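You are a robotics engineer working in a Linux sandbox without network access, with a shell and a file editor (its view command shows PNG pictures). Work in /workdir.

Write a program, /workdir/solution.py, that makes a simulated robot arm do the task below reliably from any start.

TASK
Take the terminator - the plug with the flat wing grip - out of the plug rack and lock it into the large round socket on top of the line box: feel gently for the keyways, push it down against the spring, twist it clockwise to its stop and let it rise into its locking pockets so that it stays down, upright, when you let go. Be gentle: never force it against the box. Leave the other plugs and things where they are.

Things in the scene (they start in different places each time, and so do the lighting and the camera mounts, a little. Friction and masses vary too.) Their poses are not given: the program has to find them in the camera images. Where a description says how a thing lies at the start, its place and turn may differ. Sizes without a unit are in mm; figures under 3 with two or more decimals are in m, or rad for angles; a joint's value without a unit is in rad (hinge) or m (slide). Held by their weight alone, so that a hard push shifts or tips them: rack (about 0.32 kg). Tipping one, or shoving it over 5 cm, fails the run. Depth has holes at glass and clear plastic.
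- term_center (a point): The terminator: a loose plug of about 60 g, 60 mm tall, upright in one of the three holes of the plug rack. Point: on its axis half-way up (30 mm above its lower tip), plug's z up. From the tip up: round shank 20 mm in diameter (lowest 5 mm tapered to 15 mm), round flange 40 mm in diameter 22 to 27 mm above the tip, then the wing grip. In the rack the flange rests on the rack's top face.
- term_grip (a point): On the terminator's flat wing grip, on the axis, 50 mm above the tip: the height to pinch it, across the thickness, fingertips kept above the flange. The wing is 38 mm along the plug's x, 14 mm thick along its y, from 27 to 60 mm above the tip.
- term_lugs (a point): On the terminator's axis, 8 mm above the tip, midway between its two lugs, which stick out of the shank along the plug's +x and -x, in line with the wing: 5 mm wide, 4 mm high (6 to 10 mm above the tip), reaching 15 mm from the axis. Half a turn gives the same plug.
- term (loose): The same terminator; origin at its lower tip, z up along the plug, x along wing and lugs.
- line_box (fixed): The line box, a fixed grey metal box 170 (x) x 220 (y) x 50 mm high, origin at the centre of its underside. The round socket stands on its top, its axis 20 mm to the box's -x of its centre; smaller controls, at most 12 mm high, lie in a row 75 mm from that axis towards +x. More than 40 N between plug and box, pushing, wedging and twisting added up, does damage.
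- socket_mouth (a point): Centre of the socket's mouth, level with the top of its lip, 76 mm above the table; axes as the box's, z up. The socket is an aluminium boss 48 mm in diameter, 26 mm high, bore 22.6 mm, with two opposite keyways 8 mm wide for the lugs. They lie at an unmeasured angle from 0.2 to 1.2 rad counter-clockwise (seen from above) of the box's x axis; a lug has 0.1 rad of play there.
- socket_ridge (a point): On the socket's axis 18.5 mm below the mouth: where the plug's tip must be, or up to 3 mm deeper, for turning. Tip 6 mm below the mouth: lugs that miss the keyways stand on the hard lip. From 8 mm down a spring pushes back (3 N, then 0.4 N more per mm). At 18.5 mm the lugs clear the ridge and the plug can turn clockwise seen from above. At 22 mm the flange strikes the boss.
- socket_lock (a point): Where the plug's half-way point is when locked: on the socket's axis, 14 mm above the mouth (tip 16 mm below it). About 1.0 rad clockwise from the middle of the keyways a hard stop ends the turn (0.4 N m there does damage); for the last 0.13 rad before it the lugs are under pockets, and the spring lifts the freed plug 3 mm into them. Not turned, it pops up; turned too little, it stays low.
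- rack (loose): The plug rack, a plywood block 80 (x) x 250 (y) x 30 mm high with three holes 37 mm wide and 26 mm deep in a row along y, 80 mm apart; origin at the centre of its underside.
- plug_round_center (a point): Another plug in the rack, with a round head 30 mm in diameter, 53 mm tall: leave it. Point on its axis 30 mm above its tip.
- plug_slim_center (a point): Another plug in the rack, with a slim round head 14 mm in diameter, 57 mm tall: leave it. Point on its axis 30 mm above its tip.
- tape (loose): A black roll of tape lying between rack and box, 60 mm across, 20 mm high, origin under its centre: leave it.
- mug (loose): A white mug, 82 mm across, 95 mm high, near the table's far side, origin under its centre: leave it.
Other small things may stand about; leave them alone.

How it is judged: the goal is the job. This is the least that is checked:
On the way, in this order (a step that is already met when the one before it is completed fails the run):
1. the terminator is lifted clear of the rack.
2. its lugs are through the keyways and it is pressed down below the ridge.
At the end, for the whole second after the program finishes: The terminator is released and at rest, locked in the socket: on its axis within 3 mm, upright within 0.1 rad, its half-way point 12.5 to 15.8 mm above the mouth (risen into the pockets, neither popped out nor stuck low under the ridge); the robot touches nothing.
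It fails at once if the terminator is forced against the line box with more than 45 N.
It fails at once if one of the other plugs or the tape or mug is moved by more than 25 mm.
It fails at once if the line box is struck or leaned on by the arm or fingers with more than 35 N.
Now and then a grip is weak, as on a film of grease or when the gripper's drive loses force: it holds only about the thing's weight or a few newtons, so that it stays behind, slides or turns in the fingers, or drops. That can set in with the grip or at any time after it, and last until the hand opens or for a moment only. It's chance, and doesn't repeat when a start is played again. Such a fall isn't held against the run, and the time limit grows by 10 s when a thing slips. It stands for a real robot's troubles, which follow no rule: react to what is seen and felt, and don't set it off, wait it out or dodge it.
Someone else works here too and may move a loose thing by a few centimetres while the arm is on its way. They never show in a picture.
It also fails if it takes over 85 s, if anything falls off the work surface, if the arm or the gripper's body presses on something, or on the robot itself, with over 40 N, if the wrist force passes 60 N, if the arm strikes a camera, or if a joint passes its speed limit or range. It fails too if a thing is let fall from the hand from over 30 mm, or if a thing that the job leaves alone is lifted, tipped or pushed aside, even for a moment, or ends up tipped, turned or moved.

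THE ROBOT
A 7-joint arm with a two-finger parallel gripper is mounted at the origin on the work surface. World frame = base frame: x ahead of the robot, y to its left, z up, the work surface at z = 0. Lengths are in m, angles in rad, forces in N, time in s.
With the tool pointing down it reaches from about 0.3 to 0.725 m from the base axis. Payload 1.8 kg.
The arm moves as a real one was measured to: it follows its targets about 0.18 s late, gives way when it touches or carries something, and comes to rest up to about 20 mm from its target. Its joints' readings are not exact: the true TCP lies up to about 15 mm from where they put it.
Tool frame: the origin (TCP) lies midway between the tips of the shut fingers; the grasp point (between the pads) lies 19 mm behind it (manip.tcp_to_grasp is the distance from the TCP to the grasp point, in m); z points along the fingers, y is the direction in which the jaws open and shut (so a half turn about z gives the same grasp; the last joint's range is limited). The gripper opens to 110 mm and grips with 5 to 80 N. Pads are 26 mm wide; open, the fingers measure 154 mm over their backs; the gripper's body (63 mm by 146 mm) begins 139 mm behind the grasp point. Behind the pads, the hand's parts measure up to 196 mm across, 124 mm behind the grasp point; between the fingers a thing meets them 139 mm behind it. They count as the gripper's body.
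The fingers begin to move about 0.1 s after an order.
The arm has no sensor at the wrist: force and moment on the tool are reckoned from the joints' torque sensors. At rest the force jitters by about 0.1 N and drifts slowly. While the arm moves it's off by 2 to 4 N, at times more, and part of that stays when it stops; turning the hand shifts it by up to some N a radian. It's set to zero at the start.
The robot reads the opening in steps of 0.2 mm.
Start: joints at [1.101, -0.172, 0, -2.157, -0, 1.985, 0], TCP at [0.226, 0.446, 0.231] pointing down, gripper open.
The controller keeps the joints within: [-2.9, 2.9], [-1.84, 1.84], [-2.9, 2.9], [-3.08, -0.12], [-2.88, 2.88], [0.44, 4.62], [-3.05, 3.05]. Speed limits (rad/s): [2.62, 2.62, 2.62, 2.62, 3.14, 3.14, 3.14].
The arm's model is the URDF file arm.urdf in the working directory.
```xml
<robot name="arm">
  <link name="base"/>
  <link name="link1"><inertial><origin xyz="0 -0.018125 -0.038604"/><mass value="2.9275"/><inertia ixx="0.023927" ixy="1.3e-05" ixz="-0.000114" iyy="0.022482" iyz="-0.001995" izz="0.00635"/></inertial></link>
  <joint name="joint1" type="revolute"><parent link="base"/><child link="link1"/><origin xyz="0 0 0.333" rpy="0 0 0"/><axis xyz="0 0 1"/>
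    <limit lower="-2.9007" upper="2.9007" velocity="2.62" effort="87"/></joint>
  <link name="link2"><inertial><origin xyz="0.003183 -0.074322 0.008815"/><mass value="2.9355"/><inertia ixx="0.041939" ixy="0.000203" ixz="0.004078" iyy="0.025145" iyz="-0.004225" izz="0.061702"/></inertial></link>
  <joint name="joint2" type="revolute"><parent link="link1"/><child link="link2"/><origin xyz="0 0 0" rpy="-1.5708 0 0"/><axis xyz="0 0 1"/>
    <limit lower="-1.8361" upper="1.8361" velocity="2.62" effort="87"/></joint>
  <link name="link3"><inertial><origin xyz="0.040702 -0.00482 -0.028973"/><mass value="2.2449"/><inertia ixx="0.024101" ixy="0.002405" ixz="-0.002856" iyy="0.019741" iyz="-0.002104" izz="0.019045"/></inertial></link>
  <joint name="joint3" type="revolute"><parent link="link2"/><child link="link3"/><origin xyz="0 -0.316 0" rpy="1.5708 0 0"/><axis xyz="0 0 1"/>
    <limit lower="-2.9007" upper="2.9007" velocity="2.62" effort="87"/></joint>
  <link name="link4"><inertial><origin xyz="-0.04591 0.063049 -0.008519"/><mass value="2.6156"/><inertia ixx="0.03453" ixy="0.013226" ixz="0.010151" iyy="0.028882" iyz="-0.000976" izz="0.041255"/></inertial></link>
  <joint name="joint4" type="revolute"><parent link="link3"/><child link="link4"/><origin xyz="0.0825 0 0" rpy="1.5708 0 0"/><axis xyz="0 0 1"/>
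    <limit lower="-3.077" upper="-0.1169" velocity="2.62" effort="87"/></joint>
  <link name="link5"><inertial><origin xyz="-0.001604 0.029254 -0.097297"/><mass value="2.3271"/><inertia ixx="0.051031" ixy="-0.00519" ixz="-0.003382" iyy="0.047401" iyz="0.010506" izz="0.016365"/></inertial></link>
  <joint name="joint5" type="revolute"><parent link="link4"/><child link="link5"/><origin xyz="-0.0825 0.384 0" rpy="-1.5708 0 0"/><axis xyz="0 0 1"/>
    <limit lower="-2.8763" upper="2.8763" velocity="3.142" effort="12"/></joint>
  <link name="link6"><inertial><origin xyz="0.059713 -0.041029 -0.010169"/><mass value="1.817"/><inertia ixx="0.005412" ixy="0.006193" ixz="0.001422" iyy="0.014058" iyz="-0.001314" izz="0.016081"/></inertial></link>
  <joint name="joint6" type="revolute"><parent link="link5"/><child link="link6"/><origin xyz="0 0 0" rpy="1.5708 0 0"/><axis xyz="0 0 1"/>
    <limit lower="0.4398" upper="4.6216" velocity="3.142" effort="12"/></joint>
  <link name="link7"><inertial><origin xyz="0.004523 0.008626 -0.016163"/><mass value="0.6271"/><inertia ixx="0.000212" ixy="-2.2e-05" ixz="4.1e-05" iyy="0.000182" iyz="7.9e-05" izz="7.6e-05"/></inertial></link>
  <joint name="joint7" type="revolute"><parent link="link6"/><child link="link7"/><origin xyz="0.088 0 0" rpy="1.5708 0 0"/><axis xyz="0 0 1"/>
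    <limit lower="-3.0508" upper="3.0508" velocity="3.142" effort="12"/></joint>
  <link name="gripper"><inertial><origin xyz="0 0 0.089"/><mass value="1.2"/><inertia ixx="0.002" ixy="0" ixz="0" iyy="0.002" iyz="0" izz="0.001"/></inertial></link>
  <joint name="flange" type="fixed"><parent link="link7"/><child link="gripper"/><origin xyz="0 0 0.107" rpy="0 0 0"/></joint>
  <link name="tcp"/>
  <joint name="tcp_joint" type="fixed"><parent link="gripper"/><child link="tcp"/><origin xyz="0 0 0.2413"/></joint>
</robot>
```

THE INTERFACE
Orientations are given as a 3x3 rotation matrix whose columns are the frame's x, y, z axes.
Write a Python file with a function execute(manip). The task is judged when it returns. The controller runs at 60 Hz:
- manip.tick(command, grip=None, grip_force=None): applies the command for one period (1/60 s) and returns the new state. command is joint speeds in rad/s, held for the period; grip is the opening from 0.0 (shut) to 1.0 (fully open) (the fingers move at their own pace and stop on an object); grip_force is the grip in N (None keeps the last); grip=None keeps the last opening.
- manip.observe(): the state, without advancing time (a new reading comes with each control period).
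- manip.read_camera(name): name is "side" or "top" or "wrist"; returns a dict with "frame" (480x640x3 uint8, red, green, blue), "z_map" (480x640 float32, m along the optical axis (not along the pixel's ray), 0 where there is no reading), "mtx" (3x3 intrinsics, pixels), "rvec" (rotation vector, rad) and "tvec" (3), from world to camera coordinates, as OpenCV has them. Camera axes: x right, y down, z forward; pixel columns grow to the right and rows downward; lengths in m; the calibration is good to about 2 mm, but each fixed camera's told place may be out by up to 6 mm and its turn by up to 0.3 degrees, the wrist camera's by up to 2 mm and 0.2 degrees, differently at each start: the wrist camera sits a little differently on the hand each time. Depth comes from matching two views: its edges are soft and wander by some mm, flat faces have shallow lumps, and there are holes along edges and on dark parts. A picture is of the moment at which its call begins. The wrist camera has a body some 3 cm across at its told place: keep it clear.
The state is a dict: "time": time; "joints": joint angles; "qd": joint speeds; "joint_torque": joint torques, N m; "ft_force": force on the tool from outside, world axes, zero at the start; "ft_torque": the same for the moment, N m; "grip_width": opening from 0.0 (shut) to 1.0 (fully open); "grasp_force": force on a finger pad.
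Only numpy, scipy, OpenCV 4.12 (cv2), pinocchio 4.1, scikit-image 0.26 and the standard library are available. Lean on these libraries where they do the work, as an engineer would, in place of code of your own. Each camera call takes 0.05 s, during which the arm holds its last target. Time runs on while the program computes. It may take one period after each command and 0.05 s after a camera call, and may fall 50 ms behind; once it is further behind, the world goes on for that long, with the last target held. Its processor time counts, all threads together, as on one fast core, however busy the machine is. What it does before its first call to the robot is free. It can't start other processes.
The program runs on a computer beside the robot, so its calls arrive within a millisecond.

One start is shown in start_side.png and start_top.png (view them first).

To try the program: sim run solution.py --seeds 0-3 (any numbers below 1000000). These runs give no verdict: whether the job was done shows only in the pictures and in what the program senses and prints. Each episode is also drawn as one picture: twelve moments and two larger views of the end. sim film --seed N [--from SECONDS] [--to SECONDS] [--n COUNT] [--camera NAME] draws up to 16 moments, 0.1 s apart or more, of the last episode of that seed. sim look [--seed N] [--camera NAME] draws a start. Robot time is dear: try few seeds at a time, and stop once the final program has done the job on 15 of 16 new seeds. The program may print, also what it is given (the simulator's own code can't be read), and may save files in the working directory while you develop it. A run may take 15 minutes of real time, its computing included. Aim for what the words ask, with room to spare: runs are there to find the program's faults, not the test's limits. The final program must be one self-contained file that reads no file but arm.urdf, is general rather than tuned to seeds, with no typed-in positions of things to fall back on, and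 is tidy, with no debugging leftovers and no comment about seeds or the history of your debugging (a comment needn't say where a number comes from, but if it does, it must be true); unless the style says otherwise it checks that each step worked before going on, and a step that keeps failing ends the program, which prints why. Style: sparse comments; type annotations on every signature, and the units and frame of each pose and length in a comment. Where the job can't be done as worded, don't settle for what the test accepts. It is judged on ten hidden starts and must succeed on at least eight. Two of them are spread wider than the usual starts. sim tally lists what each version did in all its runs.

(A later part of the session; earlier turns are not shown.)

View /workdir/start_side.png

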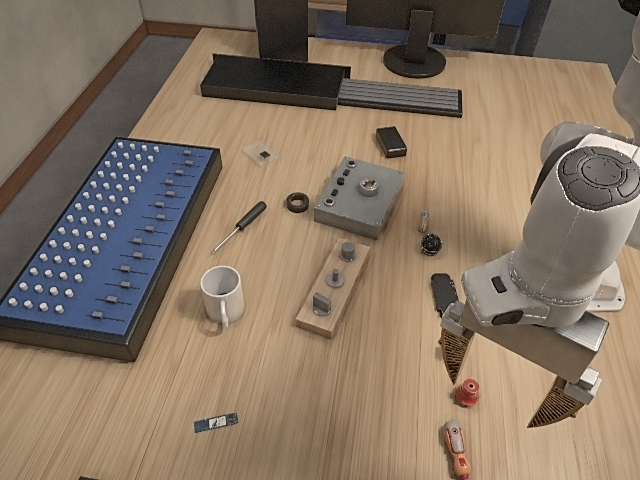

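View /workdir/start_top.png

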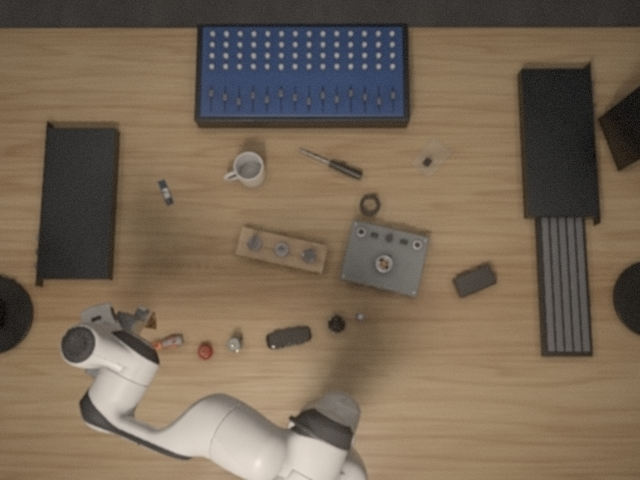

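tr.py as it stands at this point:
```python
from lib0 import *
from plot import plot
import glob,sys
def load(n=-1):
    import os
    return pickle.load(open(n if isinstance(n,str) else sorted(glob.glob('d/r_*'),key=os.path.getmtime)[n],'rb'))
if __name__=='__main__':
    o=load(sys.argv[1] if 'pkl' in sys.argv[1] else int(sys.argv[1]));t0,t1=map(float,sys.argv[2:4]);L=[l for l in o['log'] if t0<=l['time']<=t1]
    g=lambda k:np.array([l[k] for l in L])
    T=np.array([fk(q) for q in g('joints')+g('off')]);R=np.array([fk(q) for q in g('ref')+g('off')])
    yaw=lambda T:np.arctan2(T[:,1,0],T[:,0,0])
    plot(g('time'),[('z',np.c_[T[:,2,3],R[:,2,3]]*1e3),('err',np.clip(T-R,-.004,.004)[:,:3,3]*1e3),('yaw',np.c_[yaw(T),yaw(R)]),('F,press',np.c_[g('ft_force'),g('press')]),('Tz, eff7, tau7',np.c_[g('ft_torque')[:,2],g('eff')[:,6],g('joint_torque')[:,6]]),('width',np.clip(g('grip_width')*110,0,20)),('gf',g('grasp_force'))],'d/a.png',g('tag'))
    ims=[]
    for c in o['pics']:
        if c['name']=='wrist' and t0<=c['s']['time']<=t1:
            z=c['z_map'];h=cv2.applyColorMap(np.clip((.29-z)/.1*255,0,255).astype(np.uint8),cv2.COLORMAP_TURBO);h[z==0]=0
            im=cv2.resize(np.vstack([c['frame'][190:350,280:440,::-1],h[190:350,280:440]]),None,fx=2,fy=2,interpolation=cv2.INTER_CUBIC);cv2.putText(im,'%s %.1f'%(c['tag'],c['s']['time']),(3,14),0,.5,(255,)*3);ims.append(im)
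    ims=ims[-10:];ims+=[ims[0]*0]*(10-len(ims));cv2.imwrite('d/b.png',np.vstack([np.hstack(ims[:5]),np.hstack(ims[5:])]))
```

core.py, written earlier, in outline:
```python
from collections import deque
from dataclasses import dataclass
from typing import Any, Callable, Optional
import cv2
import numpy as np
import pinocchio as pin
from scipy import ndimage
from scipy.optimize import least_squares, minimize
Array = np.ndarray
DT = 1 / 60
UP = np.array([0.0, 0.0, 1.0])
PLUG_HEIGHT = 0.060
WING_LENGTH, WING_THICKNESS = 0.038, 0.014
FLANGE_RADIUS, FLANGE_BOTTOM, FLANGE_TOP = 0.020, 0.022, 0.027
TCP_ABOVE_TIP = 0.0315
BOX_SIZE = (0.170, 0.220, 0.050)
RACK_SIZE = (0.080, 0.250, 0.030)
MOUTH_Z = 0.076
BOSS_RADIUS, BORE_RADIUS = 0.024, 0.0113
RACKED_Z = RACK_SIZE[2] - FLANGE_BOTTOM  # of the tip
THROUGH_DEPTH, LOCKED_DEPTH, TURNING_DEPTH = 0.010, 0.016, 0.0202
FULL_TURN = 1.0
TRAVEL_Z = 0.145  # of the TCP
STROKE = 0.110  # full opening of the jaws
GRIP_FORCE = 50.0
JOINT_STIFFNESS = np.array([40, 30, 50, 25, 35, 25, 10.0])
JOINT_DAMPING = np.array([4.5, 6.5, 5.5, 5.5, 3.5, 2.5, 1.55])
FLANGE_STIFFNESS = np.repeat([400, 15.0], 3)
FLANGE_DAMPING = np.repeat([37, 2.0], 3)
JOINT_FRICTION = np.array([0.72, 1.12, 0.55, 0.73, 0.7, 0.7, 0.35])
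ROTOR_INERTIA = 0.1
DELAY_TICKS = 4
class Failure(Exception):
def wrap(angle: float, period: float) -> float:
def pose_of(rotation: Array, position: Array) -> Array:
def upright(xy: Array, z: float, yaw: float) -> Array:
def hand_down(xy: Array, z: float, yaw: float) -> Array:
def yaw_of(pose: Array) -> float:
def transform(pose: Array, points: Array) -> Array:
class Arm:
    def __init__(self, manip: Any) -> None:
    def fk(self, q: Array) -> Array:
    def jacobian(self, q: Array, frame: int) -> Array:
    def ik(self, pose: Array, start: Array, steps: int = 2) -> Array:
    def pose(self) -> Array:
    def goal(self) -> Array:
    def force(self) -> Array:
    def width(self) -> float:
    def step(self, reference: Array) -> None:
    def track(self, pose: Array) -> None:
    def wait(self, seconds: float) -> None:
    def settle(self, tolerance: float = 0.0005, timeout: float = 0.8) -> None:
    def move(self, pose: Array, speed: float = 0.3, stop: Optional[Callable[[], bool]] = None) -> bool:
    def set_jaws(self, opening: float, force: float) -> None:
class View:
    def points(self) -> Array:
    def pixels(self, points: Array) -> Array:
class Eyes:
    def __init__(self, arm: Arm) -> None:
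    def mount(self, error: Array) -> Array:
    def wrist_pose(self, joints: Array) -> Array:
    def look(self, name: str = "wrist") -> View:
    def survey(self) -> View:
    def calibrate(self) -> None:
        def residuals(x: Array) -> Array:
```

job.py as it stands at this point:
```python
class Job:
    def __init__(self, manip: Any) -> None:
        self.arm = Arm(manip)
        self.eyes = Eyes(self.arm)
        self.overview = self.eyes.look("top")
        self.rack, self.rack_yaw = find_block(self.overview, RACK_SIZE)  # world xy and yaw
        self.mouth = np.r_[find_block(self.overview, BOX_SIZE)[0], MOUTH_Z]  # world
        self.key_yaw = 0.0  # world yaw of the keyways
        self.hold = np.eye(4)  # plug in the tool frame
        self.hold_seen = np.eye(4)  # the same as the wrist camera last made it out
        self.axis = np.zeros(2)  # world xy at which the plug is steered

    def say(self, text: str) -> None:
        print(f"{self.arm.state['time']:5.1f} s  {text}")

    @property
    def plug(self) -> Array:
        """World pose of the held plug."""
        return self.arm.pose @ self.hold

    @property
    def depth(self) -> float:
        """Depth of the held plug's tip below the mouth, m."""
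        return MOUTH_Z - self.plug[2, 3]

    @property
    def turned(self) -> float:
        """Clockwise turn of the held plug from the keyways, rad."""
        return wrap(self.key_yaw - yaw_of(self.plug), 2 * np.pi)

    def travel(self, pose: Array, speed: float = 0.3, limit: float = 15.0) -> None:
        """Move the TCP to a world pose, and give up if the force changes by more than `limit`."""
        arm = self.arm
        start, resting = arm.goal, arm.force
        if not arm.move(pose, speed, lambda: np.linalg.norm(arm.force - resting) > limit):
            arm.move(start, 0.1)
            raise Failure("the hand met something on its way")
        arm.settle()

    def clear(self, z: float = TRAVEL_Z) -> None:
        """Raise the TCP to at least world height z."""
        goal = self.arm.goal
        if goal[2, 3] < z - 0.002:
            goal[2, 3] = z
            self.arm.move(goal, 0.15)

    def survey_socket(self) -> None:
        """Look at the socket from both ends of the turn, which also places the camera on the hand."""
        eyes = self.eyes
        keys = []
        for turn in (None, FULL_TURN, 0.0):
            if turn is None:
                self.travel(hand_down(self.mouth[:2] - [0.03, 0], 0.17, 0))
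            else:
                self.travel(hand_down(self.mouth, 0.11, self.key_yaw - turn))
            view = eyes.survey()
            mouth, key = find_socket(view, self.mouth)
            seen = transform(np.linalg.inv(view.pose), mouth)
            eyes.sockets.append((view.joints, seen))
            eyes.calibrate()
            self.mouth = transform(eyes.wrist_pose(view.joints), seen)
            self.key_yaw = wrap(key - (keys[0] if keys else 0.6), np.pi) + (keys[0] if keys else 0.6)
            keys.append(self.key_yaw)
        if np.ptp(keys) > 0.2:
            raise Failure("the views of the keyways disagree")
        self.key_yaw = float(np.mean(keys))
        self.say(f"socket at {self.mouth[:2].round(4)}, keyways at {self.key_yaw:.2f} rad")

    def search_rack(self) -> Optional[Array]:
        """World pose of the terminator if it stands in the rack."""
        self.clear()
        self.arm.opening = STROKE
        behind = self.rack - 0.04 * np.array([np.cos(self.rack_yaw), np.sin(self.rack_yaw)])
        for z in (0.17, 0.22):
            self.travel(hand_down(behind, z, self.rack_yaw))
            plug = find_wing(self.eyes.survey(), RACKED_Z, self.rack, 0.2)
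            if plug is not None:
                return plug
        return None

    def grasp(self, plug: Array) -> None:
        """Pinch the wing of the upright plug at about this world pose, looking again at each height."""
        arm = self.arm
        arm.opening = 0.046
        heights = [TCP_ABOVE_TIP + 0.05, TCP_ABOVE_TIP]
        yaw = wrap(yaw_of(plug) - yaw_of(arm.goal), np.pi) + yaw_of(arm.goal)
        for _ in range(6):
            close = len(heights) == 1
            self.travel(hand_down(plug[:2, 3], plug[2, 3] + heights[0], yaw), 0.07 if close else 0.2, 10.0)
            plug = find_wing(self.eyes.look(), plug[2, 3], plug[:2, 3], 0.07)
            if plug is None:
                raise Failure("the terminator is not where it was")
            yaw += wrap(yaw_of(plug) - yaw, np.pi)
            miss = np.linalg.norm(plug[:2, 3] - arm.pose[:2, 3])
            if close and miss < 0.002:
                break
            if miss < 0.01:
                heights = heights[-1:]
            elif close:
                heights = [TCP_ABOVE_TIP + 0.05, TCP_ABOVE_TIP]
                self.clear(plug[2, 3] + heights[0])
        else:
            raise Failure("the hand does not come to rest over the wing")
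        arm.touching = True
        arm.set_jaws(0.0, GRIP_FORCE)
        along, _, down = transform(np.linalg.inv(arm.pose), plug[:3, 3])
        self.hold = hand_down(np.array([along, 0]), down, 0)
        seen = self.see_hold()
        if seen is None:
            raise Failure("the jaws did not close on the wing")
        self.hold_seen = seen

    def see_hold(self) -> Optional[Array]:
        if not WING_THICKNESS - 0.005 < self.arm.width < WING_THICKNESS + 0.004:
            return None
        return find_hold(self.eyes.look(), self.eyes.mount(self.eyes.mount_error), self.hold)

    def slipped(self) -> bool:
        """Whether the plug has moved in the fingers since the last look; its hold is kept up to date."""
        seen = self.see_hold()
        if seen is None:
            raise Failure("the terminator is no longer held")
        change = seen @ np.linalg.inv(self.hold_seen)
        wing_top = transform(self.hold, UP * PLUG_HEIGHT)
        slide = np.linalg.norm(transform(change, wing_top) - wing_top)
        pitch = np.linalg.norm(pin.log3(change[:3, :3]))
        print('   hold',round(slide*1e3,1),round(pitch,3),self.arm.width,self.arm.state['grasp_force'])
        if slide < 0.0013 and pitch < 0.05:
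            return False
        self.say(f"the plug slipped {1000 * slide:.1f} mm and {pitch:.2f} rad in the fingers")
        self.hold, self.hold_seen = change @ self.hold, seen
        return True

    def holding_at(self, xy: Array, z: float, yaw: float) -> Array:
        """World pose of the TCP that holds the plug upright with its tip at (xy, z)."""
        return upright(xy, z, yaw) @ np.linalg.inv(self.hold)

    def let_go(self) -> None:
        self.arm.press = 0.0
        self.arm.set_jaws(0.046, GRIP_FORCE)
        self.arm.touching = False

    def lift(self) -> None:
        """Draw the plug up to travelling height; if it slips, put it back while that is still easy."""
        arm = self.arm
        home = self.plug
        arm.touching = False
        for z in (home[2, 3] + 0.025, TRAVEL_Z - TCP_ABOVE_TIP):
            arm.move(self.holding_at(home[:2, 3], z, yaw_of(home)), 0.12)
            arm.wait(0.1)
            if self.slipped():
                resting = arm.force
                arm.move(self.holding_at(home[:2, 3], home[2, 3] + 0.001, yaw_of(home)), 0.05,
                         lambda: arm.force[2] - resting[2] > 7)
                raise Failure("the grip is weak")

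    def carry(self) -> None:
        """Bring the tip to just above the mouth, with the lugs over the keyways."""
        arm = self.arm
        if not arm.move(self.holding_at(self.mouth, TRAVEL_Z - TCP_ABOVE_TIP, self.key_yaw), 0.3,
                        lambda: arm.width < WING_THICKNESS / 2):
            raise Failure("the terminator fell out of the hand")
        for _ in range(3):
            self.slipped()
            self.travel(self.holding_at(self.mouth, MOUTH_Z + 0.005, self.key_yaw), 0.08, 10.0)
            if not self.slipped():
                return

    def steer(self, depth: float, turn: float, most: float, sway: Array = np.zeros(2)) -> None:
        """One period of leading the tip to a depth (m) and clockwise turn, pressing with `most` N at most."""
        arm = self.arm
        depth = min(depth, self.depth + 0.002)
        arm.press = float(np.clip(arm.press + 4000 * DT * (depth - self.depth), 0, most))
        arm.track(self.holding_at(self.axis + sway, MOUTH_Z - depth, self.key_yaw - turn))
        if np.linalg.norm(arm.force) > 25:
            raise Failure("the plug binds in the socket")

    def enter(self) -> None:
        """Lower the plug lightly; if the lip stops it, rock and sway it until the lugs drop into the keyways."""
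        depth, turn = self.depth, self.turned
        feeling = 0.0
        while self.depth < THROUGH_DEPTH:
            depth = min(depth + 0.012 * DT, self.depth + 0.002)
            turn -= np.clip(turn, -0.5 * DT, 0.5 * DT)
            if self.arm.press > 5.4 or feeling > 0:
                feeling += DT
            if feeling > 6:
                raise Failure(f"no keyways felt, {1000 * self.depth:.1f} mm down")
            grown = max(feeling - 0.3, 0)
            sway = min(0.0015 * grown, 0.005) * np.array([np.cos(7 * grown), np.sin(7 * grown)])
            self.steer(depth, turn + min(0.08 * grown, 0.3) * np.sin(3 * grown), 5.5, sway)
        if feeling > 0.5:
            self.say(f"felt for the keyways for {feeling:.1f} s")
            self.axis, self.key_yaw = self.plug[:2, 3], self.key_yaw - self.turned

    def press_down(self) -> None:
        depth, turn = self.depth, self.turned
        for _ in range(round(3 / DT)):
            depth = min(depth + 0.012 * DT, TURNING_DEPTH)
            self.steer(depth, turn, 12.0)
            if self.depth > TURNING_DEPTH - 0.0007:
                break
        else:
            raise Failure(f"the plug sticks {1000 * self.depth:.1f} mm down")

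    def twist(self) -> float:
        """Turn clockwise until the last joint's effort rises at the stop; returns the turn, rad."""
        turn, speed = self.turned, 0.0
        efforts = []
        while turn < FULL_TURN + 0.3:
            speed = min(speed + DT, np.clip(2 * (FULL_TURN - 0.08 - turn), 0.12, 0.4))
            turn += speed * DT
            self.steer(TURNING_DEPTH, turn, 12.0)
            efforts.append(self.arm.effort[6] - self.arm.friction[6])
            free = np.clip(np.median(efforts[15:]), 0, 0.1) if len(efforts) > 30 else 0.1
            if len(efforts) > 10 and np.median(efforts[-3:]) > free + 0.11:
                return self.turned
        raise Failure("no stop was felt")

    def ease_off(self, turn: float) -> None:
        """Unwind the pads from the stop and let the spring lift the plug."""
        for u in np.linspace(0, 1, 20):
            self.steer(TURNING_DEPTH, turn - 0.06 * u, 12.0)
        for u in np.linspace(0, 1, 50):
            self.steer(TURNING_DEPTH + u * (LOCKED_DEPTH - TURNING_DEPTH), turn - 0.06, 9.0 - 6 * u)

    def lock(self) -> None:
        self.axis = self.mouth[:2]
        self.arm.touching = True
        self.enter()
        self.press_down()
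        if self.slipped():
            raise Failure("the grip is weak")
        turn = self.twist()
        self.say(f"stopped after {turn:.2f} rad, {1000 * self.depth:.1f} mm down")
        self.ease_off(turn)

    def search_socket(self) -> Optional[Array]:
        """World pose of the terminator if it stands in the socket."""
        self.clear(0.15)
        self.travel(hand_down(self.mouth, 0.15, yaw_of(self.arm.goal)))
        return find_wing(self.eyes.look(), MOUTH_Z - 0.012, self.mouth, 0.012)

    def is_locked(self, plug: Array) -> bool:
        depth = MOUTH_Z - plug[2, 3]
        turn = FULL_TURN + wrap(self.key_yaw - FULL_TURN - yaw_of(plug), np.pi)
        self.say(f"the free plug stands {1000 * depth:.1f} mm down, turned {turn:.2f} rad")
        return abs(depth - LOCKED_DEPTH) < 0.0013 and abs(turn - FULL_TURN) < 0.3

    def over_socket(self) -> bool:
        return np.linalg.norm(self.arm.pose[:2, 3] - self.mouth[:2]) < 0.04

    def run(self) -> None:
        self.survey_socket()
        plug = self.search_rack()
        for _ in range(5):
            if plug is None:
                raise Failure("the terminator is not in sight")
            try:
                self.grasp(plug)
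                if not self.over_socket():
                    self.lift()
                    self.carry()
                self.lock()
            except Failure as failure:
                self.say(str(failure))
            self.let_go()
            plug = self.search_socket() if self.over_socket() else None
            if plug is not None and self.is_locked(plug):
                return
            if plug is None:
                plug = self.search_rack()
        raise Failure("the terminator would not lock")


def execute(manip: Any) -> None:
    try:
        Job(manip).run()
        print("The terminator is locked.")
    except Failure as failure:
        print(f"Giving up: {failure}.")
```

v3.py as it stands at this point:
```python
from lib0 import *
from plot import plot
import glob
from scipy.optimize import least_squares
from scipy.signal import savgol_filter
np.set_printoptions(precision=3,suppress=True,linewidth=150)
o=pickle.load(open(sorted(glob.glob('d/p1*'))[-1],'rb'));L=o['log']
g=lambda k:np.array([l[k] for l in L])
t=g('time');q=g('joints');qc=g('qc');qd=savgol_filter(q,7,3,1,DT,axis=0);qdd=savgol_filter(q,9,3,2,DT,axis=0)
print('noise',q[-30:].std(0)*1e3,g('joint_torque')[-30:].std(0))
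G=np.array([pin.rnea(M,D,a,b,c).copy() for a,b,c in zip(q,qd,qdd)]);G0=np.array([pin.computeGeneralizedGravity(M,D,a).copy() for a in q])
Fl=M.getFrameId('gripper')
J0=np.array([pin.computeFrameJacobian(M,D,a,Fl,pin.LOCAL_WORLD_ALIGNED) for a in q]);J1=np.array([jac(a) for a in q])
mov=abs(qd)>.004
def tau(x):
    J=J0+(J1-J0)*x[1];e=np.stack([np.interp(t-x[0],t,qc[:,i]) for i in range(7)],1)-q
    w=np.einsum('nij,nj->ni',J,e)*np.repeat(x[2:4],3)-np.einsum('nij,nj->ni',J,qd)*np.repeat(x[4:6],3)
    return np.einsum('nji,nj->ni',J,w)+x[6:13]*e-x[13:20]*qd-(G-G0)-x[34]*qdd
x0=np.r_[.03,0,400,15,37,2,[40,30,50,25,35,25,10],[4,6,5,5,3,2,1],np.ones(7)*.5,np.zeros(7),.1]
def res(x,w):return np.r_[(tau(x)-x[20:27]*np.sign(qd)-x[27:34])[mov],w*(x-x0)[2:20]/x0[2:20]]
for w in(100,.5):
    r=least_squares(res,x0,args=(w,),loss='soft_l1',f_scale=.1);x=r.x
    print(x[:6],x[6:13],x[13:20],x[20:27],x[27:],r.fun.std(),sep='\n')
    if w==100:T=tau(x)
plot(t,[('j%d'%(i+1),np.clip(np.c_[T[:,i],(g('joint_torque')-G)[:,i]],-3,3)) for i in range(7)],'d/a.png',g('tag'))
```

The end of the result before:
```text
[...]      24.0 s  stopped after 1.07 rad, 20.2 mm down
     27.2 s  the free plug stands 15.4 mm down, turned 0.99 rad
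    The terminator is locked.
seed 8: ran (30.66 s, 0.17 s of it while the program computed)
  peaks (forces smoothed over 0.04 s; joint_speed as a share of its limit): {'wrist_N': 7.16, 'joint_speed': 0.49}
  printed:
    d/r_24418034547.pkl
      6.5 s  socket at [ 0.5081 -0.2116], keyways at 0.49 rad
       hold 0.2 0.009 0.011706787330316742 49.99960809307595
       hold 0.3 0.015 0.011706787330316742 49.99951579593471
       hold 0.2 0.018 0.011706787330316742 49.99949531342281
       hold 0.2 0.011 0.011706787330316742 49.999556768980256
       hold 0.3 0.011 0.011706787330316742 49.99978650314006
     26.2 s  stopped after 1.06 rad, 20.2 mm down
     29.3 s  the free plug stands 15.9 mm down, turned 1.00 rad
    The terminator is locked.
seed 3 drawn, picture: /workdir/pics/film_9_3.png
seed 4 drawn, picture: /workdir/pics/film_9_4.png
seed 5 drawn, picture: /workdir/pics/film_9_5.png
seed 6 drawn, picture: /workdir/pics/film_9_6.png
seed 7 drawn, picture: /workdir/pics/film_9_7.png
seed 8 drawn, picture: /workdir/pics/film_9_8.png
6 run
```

```bash
cd /workdir; python3 tr.py d/r_24368614000.pkl 10 30; cat > v5.py <<'E'
from tr import *
import core,ev
ims=[]
for f in ['24368614000','24368615709','24368614538','24368658427','24415364091','24418034547']:
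    o=load('d/r_%s.pkl'%f);L=o['log'];c=o['pics'][-1];print(c['off'],c['me'],L[-1]['fr'],L[-1]['bias'])
    Tz=np.array([l['ft_torque'][2] for l in L if l['tag'] in('twist','ease_off')]);E=np.array([l['eff'][6]-l['fr'][6] for l in L if l['tag']=='twist']);print('  Tz',np.convolve(Tz,np.ones(3)/3,'valid').max()-np.median(Tz),'eff',np.median(E),E[-1],E[10:-40].max())
    ims.append(cv2.resize(o['pics'][0]['frame'][60:400,100:540,::-1],None,fx=1.2,fy=1.2))
cv2.imwrite('d/b.png',np.vstack([np.hstack(ims[:3]),np.hstack(ims[3:])]))
E
python3 v5.py
```

View /workdir/d/a.png

View /workdir/d/b.png

```text
[ 0.      0.002  -0.0029 -0.0008  0.0347 -0.0067 -0.0065] [ 0.0004 -0.0012  0.0001 -0.0008  0.0008  0.0001] [0.7056 0.854  0.9224 0.6438 0.8373 0.7048 0.3065] [ 0.0479 -1.2522 -0.0611  0.6445  0.1184  0.0575 -0.0213]
  Tz 0.17502506468914564 eff 0.0416565551681336 0.1681888175937179 0.10232858119835969
[ 0.      0.0019  0.0004  0.0036  0.0342 -0.011  -0.014 ] [-0.0001 -0.0011 -0.001  -0.0004  0.0011 -0.    ] [0.7917 0.8283 0.8234 0.6415 0.8562 0.6884 0.31  ] [-0.094  -0.9131 -0.0849  0.5925  0.0851  0.0084 -0.0309]
  Tz 0.1955999669460696 eff 0.062473002867007466 0.1749884118909123 0.10780518904612618
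[-0.      0.0015  0.0011 -0.0003  0.0341 -0.0076 -0.0107] [-0.001  -0.0013 -0.0001  0.0006 -0.0001  0.0001] [0.7737 0.8342 0.852  0.6982 0.8304 0.7106 0.3199] [ 0.1335 -1.187   0.1637  0.6092  0.1089  0.0369 -0.0425]
  Tz 0.6063868612782709 eff 0.06017412411761358 0.2018030906436608 0.11287592653892126
[-0.      0.0021 -0.0057 -0.0009  0.034  -0.0066 -0.0053] [ 0.0005 -0.0016  0.0005 -0.0005  0.0012  0.0002] [0.7636 0.7535 0.837  0.715  0.8544 0.6877 0.31  ] [-0.2661 -1.0444 -0.1552  0.6099  0.0771  0.0232 -0.038 ]
  Tz 0.30740410051639133 eff 0.04619154120331187 0.17399260531918492 0.11185166238545252
[-0.      0.0033  0.0011  0.0027  0.0345 -0.0088 -0.0074] [ 0.0005 -0.0005 -0.0004  0.001   0.0019 -0.0001] [0.7304 0.9043 0.8957 0.6469 0.8216 0.6731 0.3209] [ 0.1318 -1.1302  0.0697  0.5872  0.0935  0.0176 -0.0305]
  Tz 0.15445439353507084 eff 0.043989869916449015 0.1703371756188608 0.10085048294041798
[ 0.      0.0036 -0.0015 -0.0008  0.0354 -0.0057 -0.0085] [ 0.0006 -0.0001  0.0004  0.0013  0.001  -0.0002] [1.0309 0.8341 0.9551 0.6563 0.8555 0.6922 0.3236] [-0.0567 -1.0326 -0.0138  0.5828  0.0791  0.0106 -0.0291]
  Tz 0.2555107944443195 eff 0.037829963052217586 0.16006030376911756 0.10480034765801105
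```

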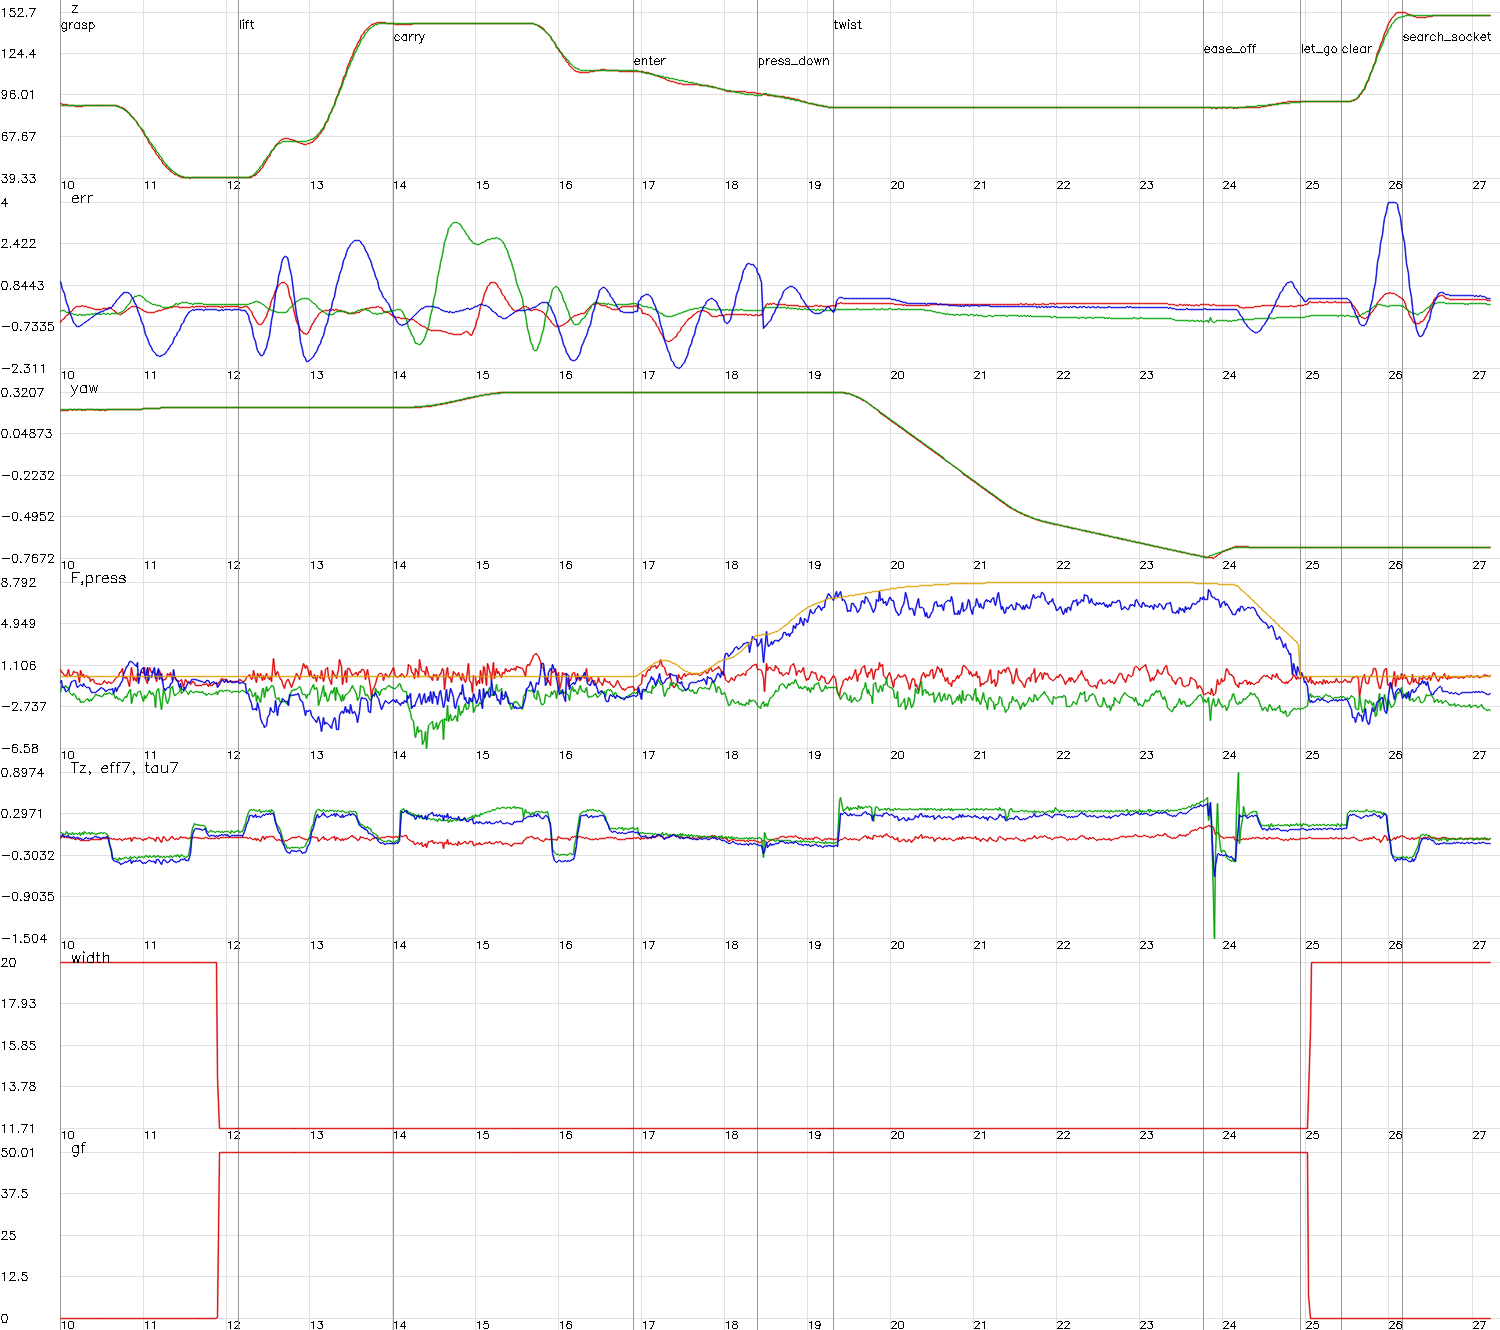

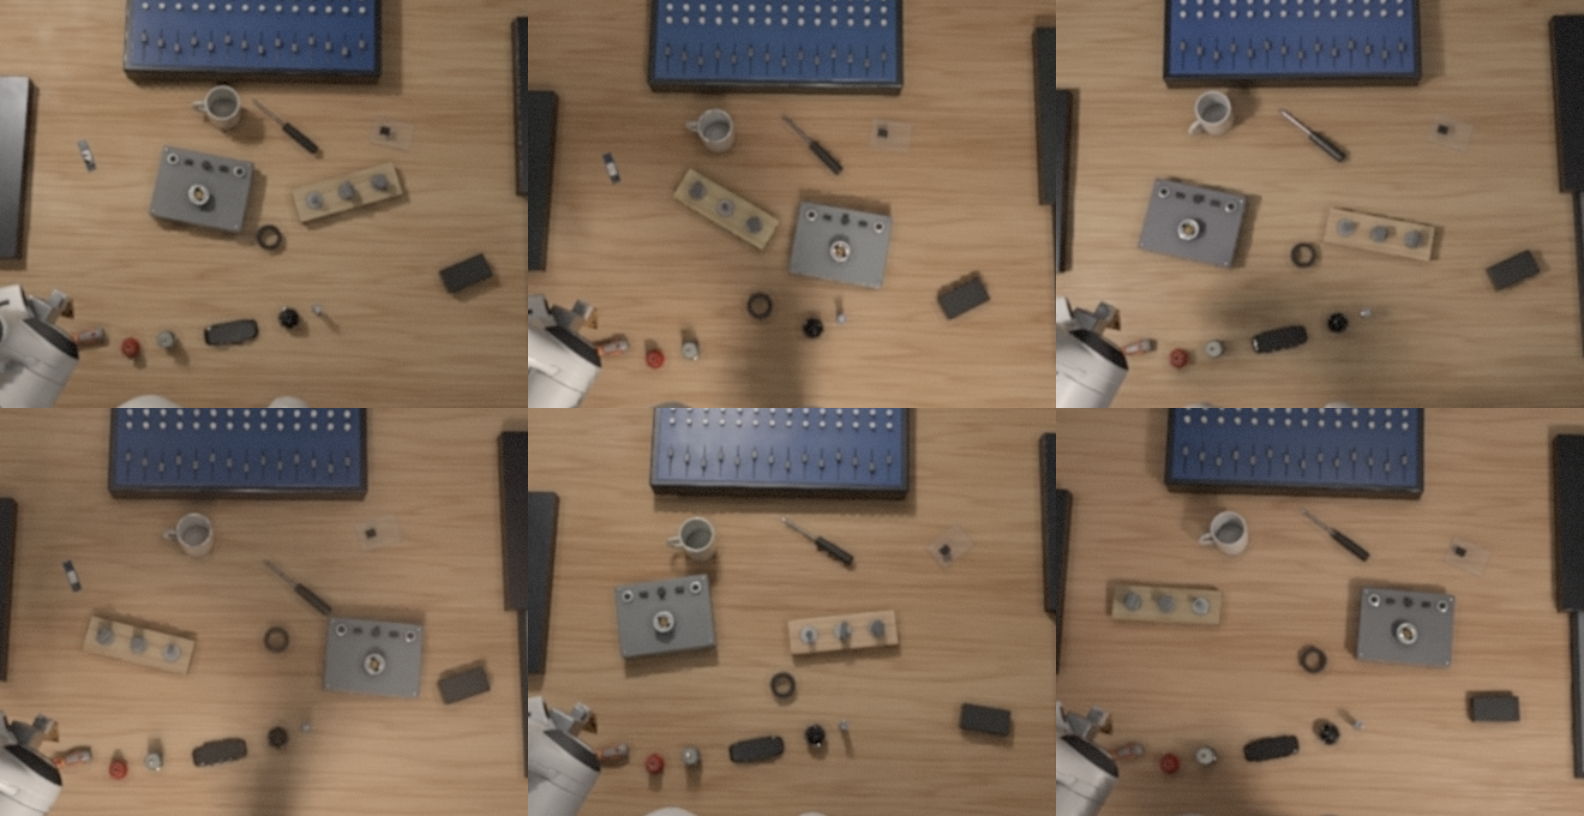

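```bash
cd /workdir; python3 tr.py d/r_24368614538.pkl 23.8 26.3; cat > v6.py <<'E'
from tr import *
from scipy.optimize import least_squares
from scipy.signal import savgol_filter
np.set_printoptions(precision=3,suppress=True,linewidth=150)
for f in ['24368614000','24418034547']:
    o=load('d/r_%s.pkl'%f);L=o['log'];g=lambda k:np.array([l[k] for l in L])
    t=g('time');q=g('joints');qc=o['pics'][0]['s']['joints']+np.cumsum(g('cmd'),0)*DT
    qd=savgol_filter(q,5,3,1,DT,axis=0);qdd=savgol_filter(q,5,3,2,DT,axis=0)
    from scipy.ndimage import maximum_filter1d,minimum_filter1d
    ok=(maximum_filter1d(np.r_[0,np.diff(t)],13)<.02)&np.isin(g('tag'),['survey_socket','search_rack','clear','grasp'])
    G=np.array([pin.rnea(M,D,a,b,c).copy()-pin.computeGeneralizedGravity(M,D,a) for a,b,c in zip(q,qd,qdd)])
    J=np.array([pin.computeFrameJacobian(M,D,a,M.getFrameId('gripper'),pin.LOCAL_WORLD_ALIGNED) for a in q])
    mov=(minimum_filter1d(abs(qd),3,axis=0)>.006)&ok[:,None]
    def tau(x):
        e=np.stack([np.interp(t-x[0],t,qc[:,i]) for i in range(7)],1)-q
        w=np.einsum('nij,nj->ni',J,e)*np.repeat(x[2:4],3)-np.einsum('nij,nj->ni',J,qd)*np.repeat(x[4:6],3)
        return np.einsum('nji,nj->ni',J,w)+x[6:13]*e-x[13:20]*qd-x[1]*G-x[34]*qdd
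    x0=np.r_[.06,1,400,15,37,2,[40,30,50,25,35,25,10],[4,6,5,5,3,2,1],np.ones(7)*.7,np.zeros(7),.1]
    def res(x,w):return np.r_[(tau(x)-x[20:27]*np.sign(qd)-x[27:34])[mov],w*(x-x0)[2:20]/x0[2:20],100*(x-x0)[2:4]]
    r=least_squares(res,x0,args=(.3,),loss='soft_l1',f_scale=.1);x=r.x
    print(x[:6],x[6:13],x[13:20],x[20:27],x[27:],r.fun.std(),mov.sum(0),sep='\n')
E
python3 v6.py
```

View /workdir/d/a.png

```text
[  0.072   0.979 400.     15.     37.964   1.847]
[29.253 24.907 29.353 22.164 29.804 23.997  8.07 ]
[3.331 5.392 1.668 4.668 1.16  2.035 0.998]
[ 0.635  1.029 91.58   0.705  0.772  0.71   0.306]
[-0.072 -0.924 91.08   0.498  0.11  -0.016 -0.009  0.038]
0.09162666520579368
[304 440 107 405 156 364 436]
[  0.07    0.985 400.     15.     37.474   2.044]
[36.525 27.078 32.811 21.407 29.775 24.607 13.563]
[ 4.468  5.769 -5.803  4.553  2.892  2.156  1.534]
[0.75  1.031 0.889 0.7   0.798 0.729 0.392]
[ 0.011 -0.851 -0.016  0.537  0.087 -0.017 -0.033  0.064]
0.10196999575598005
[417 520 186 505 242 465 495]
Traceback (most recent call last):
  File "/workdir/tr.py", line 18, in <module>
    ims=ims[-10:];ims+=[ims[0]*0]*(10-len(ims));cv2.imwrite('d/b.png',np.vstack([np.hstack(ims[:5]),np.hstack(ims[5:])]))
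                        ~~~^^^
IndexError: list index out of range
```

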